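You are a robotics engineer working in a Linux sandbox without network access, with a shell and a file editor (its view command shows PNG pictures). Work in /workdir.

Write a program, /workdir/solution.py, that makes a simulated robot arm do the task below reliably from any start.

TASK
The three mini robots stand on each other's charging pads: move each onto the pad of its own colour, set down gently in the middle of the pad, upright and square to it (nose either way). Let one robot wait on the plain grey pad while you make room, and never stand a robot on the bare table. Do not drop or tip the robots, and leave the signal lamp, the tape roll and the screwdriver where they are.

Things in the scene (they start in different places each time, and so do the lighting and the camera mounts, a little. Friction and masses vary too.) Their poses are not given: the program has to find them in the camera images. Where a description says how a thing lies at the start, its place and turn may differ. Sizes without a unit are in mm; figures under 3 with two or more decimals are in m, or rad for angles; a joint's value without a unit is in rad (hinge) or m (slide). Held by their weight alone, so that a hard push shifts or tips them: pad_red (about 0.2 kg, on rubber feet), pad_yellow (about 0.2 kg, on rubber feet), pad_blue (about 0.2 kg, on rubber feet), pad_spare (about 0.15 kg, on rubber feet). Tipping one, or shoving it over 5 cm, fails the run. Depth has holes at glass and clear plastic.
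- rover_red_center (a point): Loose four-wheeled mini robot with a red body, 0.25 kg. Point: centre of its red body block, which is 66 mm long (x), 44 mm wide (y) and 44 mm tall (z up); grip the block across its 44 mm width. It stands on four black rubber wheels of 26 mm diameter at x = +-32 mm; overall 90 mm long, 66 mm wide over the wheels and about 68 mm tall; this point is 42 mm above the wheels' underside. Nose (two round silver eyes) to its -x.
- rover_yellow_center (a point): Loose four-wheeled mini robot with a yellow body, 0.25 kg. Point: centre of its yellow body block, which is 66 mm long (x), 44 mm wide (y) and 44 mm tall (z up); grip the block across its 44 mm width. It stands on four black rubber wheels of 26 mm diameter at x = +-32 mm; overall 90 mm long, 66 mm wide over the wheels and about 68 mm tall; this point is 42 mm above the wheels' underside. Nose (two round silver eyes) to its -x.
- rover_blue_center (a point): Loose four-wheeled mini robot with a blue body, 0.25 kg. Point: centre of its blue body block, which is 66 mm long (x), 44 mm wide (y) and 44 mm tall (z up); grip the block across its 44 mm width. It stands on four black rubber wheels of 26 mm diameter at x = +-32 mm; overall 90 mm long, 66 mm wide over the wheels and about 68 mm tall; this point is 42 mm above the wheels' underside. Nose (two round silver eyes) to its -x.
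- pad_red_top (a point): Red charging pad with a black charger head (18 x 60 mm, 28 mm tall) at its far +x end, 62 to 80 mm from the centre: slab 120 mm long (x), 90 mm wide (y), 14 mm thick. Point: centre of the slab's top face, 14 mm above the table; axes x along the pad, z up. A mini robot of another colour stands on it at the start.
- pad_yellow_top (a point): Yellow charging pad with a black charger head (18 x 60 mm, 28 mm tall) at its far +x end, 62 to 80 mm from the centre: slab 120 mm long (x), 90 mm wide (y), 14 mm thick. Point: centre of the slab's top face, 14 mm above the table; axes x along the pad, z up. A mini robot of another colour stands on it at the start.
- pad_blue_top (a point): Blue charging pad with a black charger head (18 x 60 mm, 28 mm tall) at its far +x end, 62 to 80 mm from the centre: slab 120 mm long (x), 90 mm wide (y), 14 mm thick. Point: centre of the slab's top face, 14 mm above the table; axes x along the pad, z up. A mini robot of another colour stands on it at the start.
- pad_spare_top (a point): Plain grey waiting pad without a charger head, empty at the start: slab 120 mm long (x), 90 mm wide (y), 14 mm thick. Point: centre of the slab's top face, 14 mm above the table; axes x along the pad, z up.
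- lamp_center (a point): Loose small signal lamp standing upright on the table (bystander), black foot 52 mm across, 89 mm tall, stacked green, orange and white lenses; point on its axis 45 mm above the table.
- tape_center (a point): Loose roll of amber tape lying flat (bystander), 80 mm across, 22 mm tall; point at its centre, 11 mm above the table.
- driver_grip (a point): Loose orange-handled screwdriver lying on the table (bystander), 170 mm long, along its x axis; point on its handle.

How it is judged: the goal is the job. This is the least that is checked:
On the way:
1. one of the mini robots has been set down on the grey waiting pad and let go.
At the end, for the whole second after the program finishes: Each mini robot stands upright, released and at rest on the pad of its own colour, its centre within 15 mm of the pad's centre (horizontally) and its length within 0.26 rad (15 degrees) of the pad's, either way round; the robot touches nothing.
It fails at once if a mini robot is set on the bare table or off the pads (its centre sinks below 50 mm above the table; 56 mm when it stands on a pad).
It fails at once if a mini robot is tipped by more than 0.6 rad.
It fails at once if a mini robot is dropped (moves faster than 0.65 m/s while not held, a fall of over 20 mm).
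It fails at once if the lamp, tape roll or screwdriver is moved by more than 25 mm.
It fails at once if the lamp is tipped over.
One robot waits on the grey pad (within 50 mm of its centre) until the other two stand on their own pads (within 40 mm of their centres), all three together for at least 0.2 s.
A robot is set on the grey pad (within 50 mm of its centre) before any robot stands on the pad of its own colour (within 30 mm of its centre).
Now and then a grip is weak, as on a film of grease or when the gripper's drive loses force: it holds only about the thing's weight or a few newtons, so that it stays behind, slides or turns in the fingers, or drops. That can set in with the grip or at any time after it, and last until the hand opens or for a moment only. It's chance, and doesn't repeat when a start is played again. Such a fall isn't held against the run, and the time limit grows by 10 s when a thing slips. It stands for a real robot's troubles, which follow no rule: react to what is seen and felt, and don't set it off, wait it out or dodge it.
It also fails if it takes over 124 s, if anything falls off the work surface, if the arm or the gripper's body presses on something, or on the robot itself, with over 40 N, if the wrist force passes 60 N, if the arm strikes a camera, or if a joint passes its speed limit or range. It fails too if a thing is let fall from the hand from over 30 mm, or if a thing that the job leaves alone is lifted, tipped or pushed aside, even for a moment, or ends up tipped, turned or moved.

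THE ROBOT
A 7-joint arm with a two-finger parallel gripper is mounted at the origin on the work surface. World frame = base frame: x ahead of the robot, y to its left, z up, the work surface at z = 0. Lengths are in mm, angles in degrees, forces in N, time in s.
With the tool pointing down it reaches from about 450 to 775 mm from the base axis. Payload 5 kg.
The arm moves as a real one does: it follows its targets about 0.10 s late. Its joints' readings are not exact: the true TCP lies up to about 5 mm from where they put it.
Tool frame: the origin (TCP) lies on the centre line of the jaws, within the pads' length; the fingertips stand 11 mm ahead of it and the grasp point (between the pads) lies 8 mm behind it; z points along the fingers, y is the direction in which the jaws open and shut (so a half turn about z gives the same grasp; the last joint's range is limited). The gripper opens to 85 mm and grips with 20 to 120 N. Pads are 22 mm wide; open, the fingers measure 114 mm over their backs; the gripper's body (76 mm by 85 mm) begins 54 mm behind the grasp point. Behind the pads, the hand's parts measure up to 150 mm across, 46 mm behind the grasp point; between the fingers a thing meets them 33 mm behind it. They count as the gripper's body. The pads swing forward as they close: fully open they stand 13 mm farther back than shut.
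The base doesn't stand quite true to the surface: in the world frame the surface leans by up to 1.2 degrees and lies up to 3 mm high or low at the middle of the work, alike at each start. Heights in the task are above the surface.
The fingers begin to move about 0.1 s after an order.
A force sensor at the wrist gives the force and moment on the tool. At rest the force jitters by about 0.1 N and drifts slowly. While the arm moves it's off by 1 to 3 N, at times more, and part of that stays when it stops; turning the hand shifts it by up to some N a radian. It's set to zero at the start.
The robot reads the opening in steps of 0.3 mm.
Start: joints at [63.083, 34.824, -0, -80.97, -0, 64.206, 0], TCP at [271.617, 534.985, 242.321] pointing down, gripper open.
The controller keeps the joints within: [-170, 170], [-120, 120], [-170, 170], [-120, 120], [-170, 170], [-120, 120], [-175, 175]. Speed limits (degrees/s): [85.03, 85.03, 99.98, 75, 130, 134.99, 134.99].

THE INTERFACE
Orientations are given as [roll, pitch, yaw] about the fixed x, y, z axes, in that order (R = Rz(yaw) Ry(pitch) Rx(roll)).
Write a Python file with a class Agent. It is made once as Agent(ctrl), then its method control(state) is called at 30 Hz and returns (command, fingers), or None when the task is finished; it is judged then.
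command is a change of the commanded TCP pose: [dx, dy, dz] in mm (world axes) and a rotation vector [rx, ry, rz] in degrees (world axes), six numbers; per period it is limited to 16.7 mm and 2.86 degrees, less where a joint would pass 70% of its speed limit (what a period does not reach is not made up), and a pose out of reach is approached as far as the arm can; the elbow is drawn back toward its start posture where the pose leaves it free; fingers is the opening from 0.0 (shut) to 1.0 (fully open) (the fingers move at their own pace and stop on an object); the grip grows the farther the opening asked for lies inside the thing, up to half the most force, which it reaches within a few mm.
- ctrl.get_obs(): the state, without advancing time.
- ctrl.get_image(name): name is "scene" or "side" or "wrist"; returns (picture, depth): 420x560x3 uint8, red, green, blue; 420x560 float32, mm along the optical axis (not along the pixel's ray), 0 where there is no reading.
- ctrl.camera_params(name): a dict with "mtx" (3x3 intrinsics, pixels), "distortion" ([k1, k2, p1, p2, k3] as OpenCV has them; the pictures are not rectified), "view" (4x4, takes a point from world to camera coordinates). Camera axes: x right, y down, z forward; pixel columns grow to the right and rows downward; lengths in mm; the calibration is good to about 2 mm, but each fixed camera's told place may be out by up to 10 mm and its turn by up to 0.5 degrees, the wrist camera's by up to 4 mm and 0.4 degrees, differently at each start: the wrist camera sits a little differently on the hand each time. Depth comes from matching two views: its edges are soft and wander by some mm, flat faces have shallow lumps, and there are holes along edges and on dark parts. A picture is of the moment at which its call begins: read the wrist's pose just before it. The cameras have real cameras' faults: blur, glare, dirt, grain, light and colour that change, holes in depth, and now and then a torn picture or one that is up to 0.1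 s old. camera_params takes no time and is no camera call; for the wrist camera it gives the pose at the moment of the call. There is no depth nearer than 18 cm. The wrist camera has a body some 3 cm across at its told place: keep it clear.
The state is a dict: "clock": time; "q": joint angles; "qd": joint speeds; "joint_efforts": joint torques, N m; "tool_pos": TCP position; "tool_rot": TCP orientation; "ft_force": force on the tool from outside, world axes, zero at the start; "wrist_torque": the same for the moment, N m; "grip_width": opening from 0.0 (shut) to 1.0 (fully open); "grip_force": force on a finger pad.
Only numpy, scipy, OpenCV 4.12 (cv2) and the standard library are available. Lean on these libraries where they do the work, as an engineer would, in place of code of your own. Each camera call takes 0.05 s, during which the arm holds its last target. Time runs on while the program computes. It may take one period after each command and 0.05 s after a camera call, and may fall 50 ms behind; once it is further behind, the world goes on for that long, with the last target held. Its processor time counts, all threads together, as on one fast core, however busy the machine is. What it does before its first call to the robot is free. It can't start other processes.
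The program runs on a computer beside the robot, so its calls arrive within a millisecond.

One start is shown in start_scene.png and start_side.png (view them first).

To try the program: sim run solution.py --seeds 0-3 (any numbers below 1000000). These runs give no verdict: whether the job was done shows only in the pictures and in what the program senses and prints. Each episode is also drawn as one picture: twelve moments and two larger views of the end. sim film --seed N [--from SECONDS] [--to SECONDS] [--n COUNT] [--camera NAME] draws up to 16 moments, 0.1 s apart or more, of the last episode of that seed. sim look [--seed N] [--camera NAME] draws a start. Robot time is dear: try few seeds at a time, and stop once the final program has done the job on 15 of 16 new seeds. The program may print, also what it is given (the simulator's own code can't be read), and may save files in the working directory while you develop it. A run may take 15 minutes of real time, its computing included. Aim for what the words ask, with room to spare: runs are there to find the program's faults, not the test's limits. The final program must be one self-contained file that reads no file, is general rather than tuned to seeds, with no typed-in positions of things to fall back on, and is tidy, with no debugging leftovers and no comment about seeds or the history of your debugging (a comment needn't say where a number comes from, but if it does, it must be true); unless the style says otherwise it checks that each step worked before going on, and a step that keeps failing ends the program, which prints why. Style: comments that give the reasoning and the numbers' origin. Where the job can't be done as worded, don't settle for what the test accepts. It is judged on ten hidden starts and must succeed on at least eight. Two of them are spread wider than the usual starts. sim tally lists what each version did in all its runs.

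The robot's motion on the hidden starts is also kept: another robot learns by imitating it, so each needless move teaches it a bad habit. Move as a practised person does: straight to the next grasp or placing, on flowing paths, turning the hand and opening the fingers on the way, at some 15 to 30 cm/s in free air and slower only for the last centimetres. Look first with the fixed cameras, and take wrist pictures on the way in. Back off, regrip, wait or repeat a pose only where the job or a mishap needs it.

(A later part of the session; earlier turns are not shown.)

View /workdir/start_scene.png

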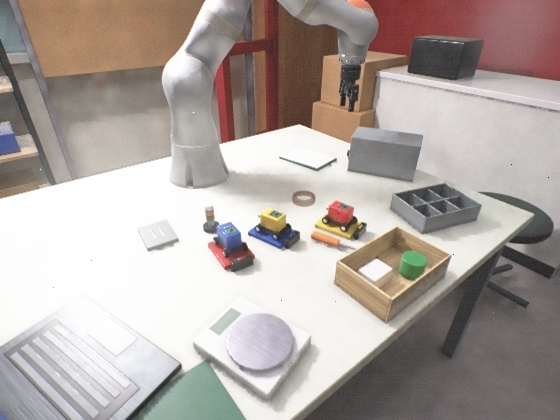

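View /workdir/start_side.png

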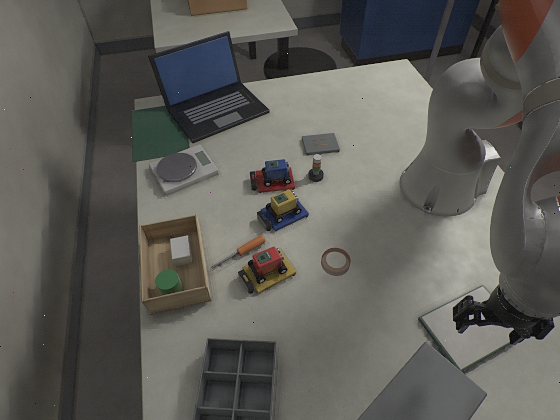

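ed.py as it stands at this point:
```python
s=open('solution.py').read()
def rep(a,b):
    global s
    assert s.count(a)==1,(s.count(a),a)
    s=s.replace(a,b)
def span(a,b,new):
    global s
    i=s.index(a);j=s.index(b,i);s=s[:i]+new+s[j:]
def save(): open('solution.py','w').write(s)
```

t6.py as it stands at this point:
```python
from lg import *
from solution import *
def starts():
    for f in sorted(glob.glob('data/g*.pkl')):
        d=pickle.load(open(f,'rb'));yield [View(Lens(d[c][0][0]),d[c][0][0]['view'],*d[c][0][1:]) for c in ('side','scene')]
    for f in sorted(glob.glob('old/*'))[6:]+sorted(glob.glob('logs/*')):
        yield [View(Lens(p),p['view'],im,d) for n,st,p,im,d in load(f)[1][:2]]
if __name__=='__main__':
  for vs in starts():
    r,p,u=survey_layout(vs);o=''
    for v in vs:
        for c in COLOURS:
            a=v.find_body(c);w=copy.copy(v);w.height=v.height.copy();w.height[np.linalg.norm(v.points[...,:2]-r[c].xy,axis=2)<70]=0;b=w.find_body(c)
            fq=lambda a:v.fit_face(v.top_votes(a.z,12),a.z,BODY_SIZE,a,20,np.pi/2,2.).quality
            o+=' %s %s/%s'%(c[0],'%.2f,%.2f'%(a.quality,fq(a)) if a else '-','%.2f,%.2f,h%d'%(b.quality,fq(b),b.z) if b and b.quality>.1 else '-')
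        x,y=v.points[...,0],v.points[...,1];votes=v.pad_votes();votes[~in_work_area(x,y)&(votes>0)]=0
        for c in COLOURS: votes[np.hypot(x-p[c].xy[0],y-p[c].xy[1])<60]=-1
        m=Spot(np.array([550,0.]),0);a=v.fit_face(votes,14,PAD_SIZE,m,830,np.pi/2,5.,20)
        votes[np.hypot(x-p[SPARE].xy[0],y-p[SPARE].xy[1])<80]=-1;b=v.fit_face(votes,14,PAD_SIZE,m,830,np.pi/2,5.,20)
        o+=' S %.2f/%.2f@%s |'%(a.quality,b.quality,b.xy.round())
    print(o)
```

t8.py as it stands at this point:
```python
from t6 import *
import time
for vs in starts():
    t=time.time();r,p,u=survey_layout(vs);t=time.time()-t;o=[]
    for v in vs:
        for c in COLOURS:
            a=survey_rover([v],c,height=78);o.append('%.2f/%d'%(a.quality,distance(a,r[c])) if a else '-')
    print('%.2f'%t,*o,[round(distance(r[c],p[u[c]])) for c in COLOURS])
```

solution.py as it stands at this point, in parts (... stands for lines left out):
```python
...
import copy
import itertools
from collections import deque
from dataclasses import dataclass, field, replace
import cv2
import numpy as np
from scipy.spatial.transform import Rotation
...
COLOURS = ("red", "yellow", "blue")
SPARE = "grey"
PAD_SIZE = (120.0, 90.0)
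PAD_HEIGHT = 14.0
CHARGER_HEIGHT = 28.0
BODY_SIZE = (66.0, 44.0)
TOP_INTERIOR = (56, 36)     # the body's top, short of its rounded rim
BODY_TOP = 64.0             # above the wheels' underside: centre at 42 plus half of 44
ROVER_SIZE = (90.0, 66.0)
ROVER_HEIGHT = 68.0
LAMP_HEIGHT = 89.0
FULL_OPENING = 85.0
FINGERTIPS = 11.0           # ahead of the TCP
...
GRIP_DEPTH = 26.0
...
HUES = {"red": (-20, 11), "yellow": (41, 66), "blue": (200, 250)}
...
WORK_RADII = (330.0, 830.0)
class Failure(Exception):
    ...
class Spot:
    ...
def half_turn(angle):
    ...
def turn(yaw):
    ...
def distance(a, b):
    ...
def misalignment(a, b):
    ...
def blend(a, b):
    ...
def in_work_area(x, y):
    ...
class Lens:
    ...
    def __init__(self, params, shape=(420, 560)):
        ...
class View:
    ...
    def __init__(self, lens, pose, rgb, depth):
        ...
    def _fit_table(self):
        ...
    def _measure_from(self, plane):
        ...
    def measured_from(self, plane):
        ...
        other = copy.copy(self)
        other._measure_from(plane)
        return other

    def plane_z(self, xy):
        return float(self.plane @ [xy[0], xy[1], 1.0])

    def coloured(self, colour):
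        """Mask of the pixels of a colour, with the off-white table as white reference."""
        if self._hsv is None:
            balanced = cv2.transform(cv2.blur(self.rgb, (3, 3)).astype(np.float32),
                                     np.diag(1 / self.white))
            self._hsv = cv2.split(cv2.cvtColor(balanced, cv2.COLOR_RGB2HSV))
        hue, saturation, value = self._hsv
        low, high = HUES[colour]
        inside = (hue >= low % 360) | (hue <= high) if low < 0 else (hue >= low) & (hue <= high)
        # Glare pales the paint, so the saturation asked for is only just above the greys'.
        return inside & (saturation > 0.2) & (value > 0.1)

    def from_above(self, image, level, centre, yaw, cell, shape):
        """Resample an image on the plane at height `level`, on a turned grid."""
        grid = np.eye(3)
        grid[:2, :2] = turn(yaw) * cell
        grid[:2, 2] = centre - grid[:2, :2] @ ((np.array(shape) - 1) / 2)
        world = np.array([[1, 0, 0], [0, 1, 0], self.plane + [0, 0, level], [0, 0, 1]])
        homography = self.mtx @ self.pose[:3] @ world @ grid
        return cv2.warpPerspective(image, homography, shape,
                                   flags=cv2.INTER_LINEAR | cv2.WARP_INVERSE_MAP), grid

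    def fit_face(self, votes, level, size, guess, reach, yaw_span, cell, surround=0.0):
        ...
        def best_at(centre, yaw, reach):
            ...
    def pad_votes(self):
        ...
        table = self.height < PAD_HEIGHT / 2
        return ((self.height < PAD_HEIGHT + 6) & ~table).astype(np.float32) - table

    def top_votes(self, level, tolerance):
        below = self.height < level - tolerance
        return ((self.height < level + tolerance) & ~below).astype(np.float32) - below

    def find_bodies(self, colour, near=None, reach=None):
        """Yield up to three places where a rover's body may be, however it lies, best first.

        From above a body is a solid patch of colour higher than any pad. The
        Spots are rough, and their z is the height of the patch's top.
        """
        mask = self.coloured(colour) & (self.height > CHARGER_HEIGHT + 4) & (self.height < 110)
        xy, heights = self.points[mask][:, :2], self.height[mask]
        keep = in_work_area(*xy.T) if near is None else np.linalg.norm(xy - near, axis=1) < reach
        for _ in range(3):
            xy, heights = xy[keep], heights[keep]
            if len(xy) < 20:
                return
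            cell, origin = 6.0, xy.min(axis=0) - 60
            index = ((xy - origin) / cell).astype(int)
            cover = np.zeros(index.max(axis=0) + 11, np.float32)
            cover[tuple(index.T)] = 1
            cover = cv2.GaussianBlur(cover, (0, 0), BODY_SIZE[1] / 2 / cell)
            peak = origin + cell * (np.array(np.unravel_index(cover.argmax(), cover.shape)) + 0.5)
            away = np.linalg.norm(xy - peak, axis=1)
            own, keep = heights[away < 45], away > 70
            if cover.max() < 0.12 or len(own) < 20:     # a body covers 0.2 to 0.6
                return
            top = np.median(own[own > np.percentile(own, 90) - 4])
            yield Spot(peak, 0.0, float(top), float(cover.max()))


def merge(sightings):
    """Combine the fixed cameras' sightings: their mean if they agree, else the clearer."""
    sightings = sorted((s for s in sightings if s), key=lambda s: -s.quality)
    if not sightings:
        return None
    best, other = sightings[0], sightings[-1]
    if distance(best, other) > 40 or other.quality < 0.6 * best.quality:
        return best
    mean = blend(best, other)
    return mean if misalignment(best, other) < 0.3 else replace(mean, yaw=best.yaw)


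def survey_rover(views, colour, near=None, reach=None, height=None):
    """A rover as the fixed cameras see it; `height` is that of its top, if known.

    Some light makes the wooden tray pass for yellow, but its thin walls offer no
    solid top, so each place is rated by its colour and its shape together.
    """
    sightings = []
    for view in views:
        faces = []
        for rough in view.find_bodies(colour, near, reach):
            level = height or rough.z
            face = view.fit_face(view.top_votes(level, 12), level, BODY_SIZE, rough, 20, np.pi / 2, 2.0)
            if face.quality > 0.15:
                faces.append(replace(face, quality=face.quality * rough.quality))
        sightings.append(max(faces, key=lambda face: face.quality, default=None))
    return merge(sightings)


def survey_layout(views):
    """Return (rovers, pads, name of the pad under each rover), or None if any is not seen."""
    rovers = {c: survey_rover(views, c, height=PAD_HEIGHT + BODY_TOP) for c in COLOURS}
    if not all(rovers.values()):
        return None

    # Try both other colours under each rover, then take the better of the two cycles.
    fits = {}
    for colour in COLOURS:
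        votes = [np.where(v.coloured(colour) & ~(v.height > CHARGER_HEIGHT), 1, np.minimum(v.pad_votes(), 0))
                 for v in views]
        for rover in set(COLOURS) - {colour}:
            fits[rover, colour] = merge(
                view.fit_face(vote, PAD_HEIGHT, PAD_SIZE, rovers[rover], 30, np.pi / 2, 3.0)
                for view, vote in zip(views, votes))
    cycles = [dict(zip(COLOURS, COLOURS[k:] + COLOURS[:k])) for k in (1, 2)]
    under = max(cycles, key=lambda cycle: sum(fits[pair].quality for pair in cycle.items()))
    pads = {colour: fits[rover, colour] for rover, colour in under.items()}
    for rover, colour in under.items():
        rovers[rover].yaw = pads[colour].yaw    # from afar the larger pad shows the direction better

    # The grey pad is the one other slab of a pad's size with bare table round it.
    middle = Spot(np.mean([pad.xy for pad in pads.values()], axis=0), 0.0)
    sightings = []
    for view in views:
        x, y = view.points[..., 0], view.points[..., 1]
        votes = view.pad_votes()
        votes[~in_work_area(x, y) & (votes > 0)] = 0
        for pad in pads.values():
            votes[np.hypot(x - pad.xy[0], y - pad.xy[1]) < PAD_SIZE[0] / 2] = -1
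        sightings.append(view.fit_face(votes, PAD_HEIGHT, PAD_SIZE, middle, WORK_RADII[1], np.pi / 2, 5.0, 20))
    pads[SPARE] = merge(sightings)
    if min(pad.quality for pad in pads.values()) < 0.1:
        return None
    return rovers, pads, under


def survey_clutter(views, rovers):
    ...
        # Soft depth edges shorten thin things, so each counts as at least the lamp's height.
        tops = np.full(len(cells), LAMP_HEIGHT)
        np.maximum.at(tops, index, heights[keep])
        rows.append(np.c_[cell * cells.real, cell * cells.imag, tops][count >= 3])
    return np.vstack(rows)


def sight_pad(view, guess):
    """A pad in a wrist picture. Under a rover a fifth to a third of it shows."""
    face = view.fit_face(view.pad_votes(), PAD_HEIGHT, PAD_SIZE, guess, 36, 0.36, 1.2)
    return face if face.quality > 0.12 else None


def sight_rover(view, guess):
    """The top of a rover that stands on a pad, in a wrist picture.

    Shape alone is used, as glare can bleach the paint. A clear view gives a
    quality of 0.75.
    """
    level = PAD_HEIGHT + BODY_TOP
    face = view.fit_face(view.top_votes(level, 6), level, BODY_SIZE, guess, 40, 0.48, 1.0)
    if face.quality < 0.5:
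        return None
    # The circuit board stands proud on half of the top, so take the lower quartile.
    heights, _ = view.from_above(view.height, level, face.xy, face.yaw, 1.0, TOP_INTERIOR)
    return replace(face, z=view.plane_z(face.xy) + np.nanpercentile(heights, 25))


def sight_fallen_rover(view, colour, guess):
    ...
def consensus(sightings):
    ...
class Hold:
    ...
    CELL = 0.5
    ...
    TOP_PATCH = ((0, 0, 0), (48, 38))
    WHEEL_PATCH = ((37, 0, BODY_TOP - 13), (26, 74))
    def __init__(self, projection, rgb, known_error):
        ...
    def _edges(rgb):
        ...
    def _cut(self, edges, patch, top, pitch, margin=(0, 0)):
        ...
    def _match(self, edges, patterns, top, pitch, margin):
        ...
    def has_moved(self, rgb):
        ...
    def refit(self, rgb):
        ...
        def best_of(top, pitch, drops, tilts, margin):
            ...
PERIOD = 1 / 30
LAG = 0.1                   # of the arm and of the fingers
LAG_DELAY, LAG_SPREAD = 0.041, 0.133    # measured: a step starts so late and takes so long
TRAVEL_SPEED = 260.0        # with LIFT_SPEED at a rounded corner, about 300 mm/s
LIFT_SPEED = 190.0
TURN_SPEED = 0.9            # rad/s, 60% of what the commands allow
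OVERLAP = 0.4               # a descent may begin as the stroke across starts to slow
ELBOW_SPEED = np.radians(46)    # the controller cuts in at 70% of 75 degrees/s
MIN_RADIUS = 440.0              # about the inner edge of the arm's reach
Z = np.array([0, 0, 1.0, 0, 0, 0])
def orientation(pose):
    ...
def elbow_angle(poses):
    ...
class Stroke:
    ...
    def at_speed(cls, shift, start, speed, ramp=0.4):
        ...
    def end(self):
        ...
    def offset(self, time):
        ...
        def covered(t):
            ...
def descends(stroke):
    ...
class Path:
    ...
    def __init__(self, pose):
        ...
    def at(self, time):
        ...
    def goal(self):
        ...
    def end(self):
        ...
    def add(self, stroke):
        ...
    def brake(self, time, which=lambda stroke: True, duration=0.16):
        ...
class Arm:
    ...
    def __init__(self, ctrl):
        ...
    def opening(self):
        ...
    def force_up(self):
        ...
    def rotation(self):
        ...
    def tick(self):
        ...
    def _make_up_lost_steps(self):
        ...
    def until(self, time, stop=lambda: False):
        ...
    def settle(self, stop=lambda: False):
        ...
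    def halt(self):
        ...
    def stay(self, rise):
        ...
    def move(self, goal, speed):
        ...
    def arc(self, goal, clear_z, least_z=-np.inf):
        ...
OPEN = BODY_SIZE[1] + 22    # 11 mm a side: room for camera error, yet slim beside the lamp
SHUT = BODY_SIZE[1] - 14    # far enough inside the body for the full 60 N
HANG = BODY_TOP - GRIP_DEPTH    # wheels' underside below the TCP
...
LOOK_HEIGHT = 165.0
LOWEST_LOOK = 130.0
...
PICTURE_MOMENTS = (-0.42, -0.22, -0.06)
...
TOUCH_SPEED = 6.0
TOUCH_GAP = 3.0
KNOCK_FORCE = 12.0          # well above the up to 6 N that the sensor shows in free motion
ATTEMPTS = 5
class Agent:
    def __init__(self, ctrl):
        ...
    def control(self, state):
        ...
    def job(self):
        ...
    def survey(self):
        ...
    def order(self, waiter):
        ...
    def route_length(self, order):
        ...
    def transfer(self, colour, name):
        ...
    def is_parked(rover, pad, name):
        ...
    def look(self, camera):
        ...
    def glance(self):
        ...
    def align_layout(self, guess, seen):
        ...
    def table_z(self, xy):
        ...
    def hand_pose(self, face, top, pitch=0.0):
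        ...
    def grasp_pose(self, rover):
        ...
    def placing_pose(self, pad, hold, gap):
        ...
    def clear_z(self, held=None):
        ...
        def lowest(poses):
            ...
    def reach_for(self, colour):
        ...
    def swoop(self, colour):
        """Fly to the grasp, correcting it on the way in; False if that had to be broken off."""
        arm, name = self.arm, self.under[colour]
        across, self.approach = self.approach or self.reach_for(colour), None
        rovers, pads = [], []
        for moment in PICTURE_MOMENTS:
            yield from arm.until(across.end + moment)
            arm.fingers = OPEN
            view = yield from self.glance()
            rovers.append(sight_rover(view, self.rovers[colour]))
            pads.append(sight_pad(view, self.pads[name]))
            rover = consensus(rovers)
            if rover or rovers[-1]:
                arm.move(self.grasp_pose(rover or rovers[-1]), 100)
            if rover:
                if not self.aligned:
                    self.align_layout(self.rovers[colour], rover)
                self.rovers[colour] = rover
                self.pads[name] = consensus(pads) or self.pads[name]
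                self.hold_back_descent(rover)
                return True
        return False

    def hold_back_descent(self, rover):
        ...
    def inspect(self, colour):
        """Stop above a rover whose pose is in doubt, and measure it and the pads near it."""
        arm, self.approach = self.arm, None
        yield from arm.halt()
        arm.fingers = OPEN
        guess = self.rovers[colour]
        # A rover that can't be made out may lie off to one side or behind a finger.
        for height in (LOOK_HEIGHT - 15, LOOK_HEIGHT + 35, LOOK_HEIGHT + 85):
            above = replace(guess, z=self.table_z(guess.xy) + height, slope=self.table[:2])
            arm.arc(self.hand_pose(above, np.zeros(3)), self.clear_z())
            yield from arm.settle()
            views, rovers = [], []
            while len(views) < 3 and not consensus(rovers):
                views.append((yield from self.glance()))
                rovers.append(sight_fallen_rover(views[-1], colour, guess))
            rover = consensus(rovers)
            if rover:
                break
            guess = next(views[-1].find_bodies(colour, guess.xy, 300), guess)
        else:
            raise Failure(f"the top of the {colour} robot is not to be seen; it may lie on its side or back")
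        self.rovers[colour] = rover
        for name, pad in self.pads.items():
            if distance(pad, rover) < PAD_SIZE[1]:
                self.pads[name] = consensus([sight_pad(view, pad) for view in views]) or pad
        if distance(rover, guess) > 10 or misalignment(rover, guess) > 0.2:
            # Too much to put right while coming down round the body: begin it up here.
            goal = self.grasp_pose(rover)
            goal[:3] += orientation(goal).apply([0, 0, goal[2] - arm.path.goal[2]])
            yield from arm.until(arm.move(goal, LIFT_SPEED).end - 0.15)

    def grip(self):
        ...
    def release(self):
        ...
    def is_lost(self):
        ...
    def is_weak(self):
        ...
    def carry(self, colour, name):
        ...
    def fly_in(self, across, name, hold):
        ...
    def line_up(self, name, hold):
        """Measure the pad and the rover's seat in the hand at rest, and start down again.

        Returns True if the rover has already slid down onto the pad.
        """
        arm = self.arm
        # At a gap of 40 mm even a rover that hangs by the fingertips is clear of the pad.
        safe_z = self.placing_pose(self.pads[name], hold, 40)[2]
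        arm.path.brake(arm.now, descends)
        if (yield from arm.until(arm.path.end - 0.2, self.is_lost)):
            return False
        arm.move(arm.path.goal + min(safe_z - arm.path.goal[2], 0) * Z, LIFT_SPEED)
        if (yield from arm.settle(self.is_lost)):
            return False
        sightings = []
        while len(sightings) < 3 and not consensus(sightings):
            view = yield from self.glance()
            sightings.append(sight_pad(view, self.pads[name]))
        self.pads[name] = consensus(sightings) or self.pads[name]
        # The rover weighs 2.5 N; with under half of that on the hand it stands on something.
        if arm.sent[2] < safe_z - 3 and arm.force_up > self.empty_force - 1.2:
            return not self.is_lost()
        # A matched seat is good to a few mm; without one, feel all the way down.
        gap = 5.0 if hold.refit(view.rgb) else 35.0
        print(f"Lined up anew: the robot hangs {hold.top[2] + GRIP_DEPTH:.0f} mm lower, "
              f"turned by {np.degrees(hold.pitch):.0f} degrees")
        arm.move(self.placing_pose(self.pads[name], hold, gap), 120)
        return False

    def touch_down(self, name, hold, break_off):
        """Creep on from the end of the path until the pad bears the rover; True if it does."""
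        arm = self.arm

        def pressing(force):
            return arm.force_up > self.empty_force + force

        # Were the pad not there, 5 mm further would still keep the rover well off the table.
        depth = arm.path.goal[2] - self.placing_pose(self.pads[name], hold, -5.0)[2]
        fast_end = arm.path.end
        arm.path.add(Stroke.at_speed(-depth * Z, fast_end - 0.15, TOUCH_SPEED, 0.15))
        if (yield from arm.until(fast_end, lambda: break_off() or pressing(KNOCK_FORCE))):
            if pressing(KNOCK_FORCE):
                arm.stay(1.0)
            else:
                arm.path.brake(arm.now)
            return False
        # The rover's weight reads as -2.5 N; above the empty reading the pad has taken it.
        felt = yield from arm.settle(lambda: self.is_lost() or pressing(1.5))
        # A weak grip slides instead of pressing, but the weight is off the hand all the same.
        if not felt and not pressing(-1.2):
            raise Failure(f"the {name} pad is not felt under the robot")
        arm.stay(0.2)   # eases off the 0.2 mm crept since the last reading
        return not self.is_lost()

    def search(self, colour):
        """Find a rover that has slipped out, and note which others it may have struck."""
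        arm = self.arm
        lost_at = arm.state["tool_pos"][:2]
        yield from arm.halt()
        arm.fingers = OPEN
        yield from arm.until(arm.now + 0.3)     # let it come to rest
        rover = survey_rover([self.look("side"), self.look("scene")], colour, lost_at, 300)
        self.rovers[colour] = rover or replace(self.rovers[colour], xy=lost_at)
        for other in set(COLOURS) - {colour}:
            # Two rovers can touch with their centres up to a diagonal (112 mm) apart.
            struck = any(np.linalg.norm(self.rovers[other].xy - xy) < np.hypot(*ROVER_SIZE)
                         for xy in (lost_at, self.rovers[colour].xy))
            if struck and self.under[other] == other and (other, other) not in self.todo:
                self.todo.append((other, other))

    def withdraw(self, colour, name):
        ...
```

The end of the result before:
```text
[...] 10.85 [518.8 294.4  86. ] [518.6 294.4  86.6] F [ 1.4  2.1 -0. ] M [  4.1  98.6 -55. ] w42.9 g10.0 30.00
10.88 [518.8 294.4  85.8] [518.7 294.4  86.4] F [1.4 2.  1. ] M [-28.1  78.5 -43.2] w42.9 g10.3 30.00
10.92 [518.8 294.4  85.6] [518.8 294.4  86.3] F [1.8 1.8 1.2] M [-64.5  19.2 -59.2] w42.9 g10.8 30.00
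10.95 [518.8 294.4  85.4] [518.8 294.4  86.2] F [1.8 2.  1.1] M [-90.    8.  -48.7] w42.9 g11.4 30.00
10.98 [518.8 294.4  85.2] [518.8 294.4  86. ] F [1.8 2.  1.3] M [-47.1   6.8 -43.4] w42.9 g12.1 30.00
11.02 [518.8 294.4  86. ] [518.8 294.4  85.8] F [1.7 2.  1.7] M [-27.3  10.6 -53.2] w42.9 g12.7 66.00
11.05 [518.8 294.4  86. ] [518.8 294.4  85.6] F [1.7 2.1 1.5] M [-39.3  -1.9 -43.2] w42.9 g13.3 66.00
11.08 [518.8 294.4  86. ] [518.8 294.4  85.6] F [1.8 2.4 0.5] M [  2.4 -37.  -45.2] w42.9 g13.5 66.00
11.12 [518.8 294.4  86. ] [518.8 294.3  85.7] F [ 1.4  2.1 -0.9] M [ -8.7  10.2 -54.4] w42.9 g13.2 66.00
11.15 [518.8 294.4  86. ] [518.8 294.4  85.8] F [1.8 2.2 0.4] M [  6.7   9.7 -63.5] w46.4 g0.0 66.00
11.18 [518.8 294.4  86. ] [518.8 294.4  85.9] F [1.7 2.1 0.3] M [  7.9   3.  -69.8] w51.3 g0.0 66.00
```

```bash
cd /workdir; python3 - <<'E'
from ed import *
span("        # The rover weighs 2.5 N; with under half","    def touch_down",'''        # A matched seat is good to 2 or 3 mm; without one, feel all the way down.
        matched = hold.refit(view.rgb)
        gap = arm.sent[2] - self.placing_pose(self.pads[name], hold, 0)[2]
        # The rover weighs 2.5 N; with under half of that on the hand it stands on something.
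        unloaded = arm.sent[2] < safe_z - 3 and arm.force_up > self.empty_force - 1.2
        if unloaded or (matched and gap < 2.5):
            return not self.is_lost()
        arm.move(self.placing_pose(self.pads[name], hold, min(gap, 5.0 if matched else 35.0)), 120)
        return False

''')
rep('''        lost_at = arm.state["tool_pos"][:2]
        yield from arm.halt()
        arm.fingers = OPEN
''','''        lost_at = arm.state["tool_pos"][:2]
        arm.fingers = OPEN
        yield from arm.halt()
''')
span("    def coloured(self","    def from_above",'''    def tint(self, colour):
        """Saturation where the hue is the colour's, else 0; the table is the white reference."""
        if self._hsv is None:
            balanced = cv2.transform(cv2.blur(self.rgb, (3, 3)).astype(np.float32),
                                     np.diag(1 / self.white))
            self._hsv = cv2.split(cv2.cvtColor(balanced, cv2.COLOR_RGB2HSV))
        hue, saturation, value = self._hsv
        low, high = HUES[colour]
        inside = (hue >= low % 360) | (hue <= high) if low < 0 else (hue >= low) & (hue <= high)
        return saturation * (inside & (value > 0.1))

    def coloured(self, colour):
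        """Glare pales the paint, so the saturation asked for is only just above the greys'."""
        return self.tint(colour) > 0.2

    def around(self, xy, radius):
        return np.hypot(self.points[..., 0] - xy[0], self.points[..., 1] - xy[1]) < radius

''')
span("    def find_bodies(self","def merge(",'''    def find_patches(self, mask, count):
        """Yield the body-sized places that the masked points cover best, seen from above.

        The Spots are rough, and their z is the height of the patch's top.
        """
        xy, heights = self.points[mask][:, :2], self.height[mask]
        for _ in range(count):
            if len(xy) < 20:
                return
            cell, origin = 6.0, xy.min(axis=0) - 60
            index = ((xy - origin) / cell).astype(int)
            cover = np.zeros(index.max(axis=0) + 11, np.float32)
            cover[tuple(index.T)] = 1
            cover = cv2.GaussianBlur(cover, (0, 0), BODY_SIZE[1] / 2 / cell)
            peak = origin + cell * (np.array(np.unravel_index(cover.argmax(), cover.shape)) + 0.5)
            away = np.linalg.norm(xy - peak, axis=1)
            own = heights[away < 45]
            if cover.max() < 0.12 or len(own) < 20:     # a body covers 0.2 to 0.6
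                return
            top = np.median(own[own > np.percentile(own, 90) - 4])
            yield Spot(peak, 0.0, float(top), float(cover.max()))
            xy, heights = xy[away > 70], heights[away > 70]

    def find_bodies(self, colour, near, reach):
        """Up to three patches of a colour, higher than any pad, near a place; the best first."""
        raised = (self.height > CHARGER_HEIGHT + 4) & (self.height < 110)
        return self.find_patches(self.coloured(colour) & raised & self.around(near, reach), 3)


''')
span("def survey_rover(","    # The grey pad is the one",'''def survey_fallen_rover(views, colour, near):
    """A dropped rover as the fixed cameras see it, or None.

    Some light makes the wooden tray pass for yellow, but its thin walls offer no
    solid top, so each place is rated by its colour and its shape together.
    """
    sightings = []
    for view in views:
        faces = []
        for rough in view.find_bodies(colour, near, 300):
            face = view.fit_face(view.top_votes(rough.z, 12), rough.z, BODY_SIZE, rough, 20, np.pi / 2, 2.0)
            if face.quality > 0.15:
                faces.append(replace(face, quality=face.quality * rough.quality))
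        sightings.append(max(faces, key=lambda face: face.quality, default=None))
    return merge(sightings)


def survey_tops(views):
    """The three best free-standing tops of a rover's size at a parked rover's height.

    Glare can bleach a rover in both cameras at once, so colour plays no part here.
    """
    level, groups = PAD_HEIGHT + BODY_TOP, []
    for view in views:
        votes = view.top_votes(level, 12)
        mask = (votes > 0) & in_work_area(view.points[..., 0], view.points[..., 1])
        for rough in view.find_patches(mask, 8):
            face = view.fit_face(votes, level, BODY_SIZE, rough, 20, np.pi / 2, 2.0, 14)
            if face.quality > 0.2:
                group = next((g for g in groups if distance(g[0], face) < 50), None)
                if group:
                    group.append(face)
                else:
                    groups.append([face])
    groups.sort(key=lambda group: -sum(face.quality for face in group))
    return [merge(group) for group in groups[:3]]


def assign_colours(views, tops):
    """Return the rovers' colours and their pads', in the order of `tops`.

    Of the 12 possible starts the one best backed by the pictures is taken, so
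    two rovers seen in good colour settle the third.
    """
    on_body, on_pad = np.zeros((2, 3, 3))       # mean tint, by top and by colour
    for view in views:
        tints = np.dstack([view.tint(colour) for colour in COLOURS])
        for i, top in enumerate(tops):
            body = view.around(top.xy, 50) & (view.height > CHARGER_HEIGHT + 12)
            pad = view.around(top.xy, 70) & (view.pad_votes() > 0)
            on_body[i] += tints[body].sum(axis=0) / max(body.sum(), 50)
            on_pad[i] += tints[pad].sum(axis=0) / max(pad.sum(), 50)
    starts = [(np.array(order), (np.array(order) + step) % 3)
              for order in itertools.permutations(range(3)) for step in (1, 2)]
    best = max(starts, key=lambda s: on_body[range(3), s[0]].sum() + on_pad[range(3), s[1]].sum())
    return [[COLOURS[i] for i in indices] for indices in best]


def survey_layout(views):
    """Return (rovers, pads, name of the pad under each rover), or None if any is not seen."""
    tops = survey_tops(views)
    if len(tops) < 3:
        return None
    rovers, pads, under = {}, {}, {}
    for top, colour, name in zip(tops, *assign_colours(views, tops)):
        sightings = []
        for view in views:
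            # Depth alone blurs a pad into the wheels and the charger, so paint counts more.
            votes = np.minimum(view.pad_votes(), 0.4)
            votes[view.coloured(name) & ~(view.height > CHARGER_HEIGHT)] = 1
            sightings.append(view.fit_face(votes, PAD_HEIGHT, PAD_SIZE, top, 30, np.pi / 2, 3.0))
        pads[name], under[colour] = merge(sightings), name
        # From afar the larger pad shows the direction better than the rover on it.
        rovers[colour] = replace(top, yaw=pads[name].yaw)

''')
rep('''        x, y = view.points[..., 0], view.points[..., 1]
        votes = view.pad_votes()
        votes[~in_work_area(x, y) & (votes > 0)] = 0
''','''        votes = view.pad_votes()
        votes[~in_work_area(view.points[..., 0], view.points[..., 1]) & (votes > 0)] = 0
''')
rep("votes[np.hypot(x - pad.xy[0], y - pad.xy[1]) < PAD_SIZE[0] / 2] = -1","votes[view.around(pad.xy, PAD_SIZE[0] / 2)] = -1")
rep('''    if min(pad.quality for pad in pads.values()) < 0.1:
        return None
    return rovers, pads, under
''','''    # The grey pad was measured at 0.55 and more, the best look-alike at 0.31.
    return (rovers, pads, under) if pads[SPARE].quality > 0.25 else None
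''')
rep('survey_rover([self.look("side"), self.look("scene")], colour, lost_at, 300)','survey_fallen_rover([self.look("side"), self.look("scene")], colour, lost_at)')
rep('def sight_pad(view, guess):','def sight_pad(view, guess, yaw_span=0.36):')
rep("guess, 36, 0.36, 1.2)","guess, 36, yaw_span, 1.2)")
rep("guess, 40, 0.48, 1.0)","guess, 40, np.pi / 2, 1.0)")
rep("pads.append(sight_pad(view, self.pads[name]))","pads.append(sight_pad(view, self.pads[name], np.pi / 2))")
rep("[sight_pad(view, pad) for view in views]","[sight_pad(view, pad, np.pi / 2) for view in views]")
save()
E
cat > t8.py <<'E'
from t6 import *
import prev as O,time
for vs in starts():
    t=time.time();r,p,u=survey_layout(vs);t=time.time()-t
    ov=[]
    for v in vs:
        w=O.View.__new__(O.View);w.__dict__.update(v.__dict__);ov.append(w)
    old=O.survey_layout(ov)
    o=[]
    for v in vs:
        votes=v.top_votes(78,12);fs=[v.fit_face(votes,78,BODY_SIZE,a,20,np.pi/2,2.,14) for a in v.find_patches((votes>0)&in_work_area(v.points[...,0],v.points[...,1]),8)]
        good=[f.quality for f in fs if min(distance(f,x) for x in r.values())<45];bad=[f.quality for f in fs if min(distance(f,x) for x in r.values())>=45]
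        o.append('%d min%.2f false%.2f n%d'%(len(good),min(good),max(bad+[-1]),len(fs)))
    print('%.2f'%t,*o,'S%.2f'%p[SPARE].quality,'| same' if old and old[2]==u else u, old and [round(distance(r[c],old[0][c])) for c in r],old and [(round(distance(p[c],old[1][c])),round(np.degrees(misalignment(p[c],old[1][c])))) for c in COLOURS],'' if old else p)
E
python3 t8.py
```

```text
0.25 3 min0.60 false-0.49 n4 3 min0.39 false0.22 n8 S0.67 | same [8, 1, 6] [(1, 0), (4, 1), (0, 0)] 
0.24 3 min0.50 false-0.43 n4 3 min0.42 false0.12 n7 S0.64 | same [2, 6, 9] [(1, 0), (3, 1), (1, 0)] 
0.23 3 min0.47 false-0.43 n4 3 min0.44 false0.23 n8 S0.66 | same [2, 8, 1] [(1, 0), (3, 0), (1, 1)] 
0.23 3 min0.61 false-0.33 n4 3 min0.44 false0.17 n8 S0.66 | same [1, 6, 9] [(2, 0), (2, 0), (1, 0)] 
0.23 3 min0.40 false-1.00 n3 3 min0.43 false0.14 n8 S0.64 | same [10, 14, 8] [(1, 1), (1, 0), (3, 0)] 
0.24 3 min0.43 false0.08 n4 3 min0.48 false0.15 n8 S0.66 | same [0, 6, 1] [(2, 0), (1, 0), (3, 1)] 
0.24 3 min0.58 false-0.23 n4 3 min0.35 false0.07 n8 S0.70 | same [1, 3, 11] [(1, 0), (2, 1), (7, 1)] 
0.23 3 min0.66 false-1.00 n3 3 min0.45 false0.23 n8 S0.71 | same [1, 7, 7] [(3, 0), (2, 0), (1, 1)] 
0.24 3 min0.47 false-0.26 n4 3 min0.53 false0.19 n8 S0.71 | same [0, 34, 0] [(3, 0), (14, 1), (2, 0)] 
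0.23 3 min0.55 false-0.34 n4 3 min0.50 false0.19 n8 S0.68 | same [9, 3, 9] [(1, 1), (1, 0), (2, 0)] 
0.22 3 min0.59 false-1.00 n3 3 min0.52 false0.22 n8 S0.70 | same [1, 1, 1] [(1, 1), (3, 1), (2, 1)] 
0.23 3 min0.40 false-0.43 n4 3 min0.48 false0.08 n8 S0.67 | same [1, 16, 8] [(2, 0), (1, 0), (4, 1)] 
0.22 3 min0.53 false-0.30 n4 3 min0.37 false0.18 n8 S0.65 {'red': 'yellow', 'blue': 'red', 'yellow': 'blue'} None None {'yellow': Spot(xy=array([550.2, 231.3]), yaw=np.float64(-0.2440926535897905), z=21.297028223790605, quality=0.4206196367740631, slope=array([0., 0.])), 'red': Spot(xy=array([468.9, 109. ]), yaw=np.float64(-0.18659265358979055), z=18.515204529152726, quality=0.4603888988494873, slope=array([0., 0.])), 'blue': Spot(xy=array([ 459.7, -297.4]), yaw=np.float64(0.06340734641020968), z=13.040295365658924, quality=0.1918850988149643, slope=array([0., 0.])), 'grey': Spot(xy=array([534.2, -22. ]), yaw=np.float64(0.21170367320510497), z=17.720752403336753, quality=0.6545386655446574, slope=array([0., 0.]))}
0.22 3 min0.59 false-0.50 n4 3 min0.46 false0.13 n7 S0.63 | same [1, 4, 8] [(4, 1), (1, 0), (1, 0)] 
0.23 3 min0.54 false-0.35 n4 3 min0.41 false0.20 n8 S0.64 | same [3, 3, 8] [(5, 1), (3, 0), (1, 0)] 
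0.21 3 min0.67 false-1.00 n3 3 min0.33 false0.08 n7 S0.72 | same [2, 12, 2] [(3, 0), (3, 1), (1, 0)] 
0.22 3 min0.62 false-0.33 n4 3 min0.48 false0.01 n7 S0.64 | same [2, 8, 1] [(0, 0), (3, 0), (1, 1)] 
0.23 3 min0.60 false-0.23 n5 3 min0.30 false0.05 n8 S0.65 | same [12, 3, 1] [(3, 0), (1, 0), (0, 0)] 
0.23 3 min0.47 false-0.39 n4 3 min0.41 false0.16 n8 S0.63 | same [1, 10, 8] [(2, 1), (2, 0), (1, 1)] 
0.22 3 min0.48 false-0.31 n4 3 min0.52 false0.28 n8 S0.72 | same [3, 7, 2] [(1, 0), (3, 1), (0, 0)] 
0.23 3 min0.60 false-0.16 n4 3 min0.46 false0.19 n8 S0.53 | same [6, 15, 26] [(2, 0), (2, 2), (2, 0)] 
0.23 3 min0.52 false-0.28 n4 3 min0.47 false0.29 n8 S0.70 | same [1, 0, 1] [(8, 0), (1, 0), (7, 1)] 
0.23 3 min0.64 false-0.21 n4 3 min0.46 false0.20 n8 S0.65 | same [1, 9, 10] [(1, 0), (1, 0), (1, 0)] 
0.23 3 min0.44 false-0.55 n4 3 min0.48 false0.15 n8 S0.57 | same [7, 2, 1] [(3, 1), (1, 0), (4, 1)] 
0.23 3 min0.62 false-0.33 n4 3 min0.51 false0.05 n7 S0.71 | same [1, 19, 4] [(16, 1), (1, 1), (2, 1)] 
0.23 3 min0.54 false-0.37 n4 3 min0.37 false0.14 n7 S0.66 | same [3, 2, 10] [(5, 1), (1, 0), (2, 1)] 
0.23 3 min0.42 false-0.37 n4 3 min0.47 false0.17 n8 S0.60 | same [1, 4, 5] [(1, 0), (1, 1), (3, 0)] 
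0.23 3 min0.51 false-0.29 n4 3 min0.49 false0.07 n8 S0.71 | same [1, 5, 7] [(2, 0), (1, 0), (1, 0)] 
0.23 3 min0.49 false-0.08 n5 3 min0.43 false0.12 n8 S0.73 | same [1, 7, 5] [(2, 0), (1, 1), (1, 0)] 
0.23 3 min0.65 false-0.30 n4 3 min0.49 false0.15 n8 S0.73 | same [5, 4, 6] [(1, 0), (1, 0), (1, 1)] 
0.23 3 min0.65 false-0.25 n4 2 min0.56 false0.40 n8 S0.71 | same [1, 12, 17] [(3, 1), (2, 1), (2, 0)] 
0.23 3 min0.43 false-0.36 n4 3 min0.48 false0.15 n8 S0.69 | same [3, 8, 12] [(1, 0), (2, 1), (1, 0)] 
0.22 3 min0.53 false-0.22 n4 3 min0.33 false0.03 n8 S0.66 | same [3, 2, 9] [(1, 0), (2, 0), (1, 0)] 
0.23 3 min0.62 false-0.34 n4 3 min0.44 false0.04 n8 S0.71 | same [8, 15, 6] [(1, 0), (3, 3), (12, 1)]
```

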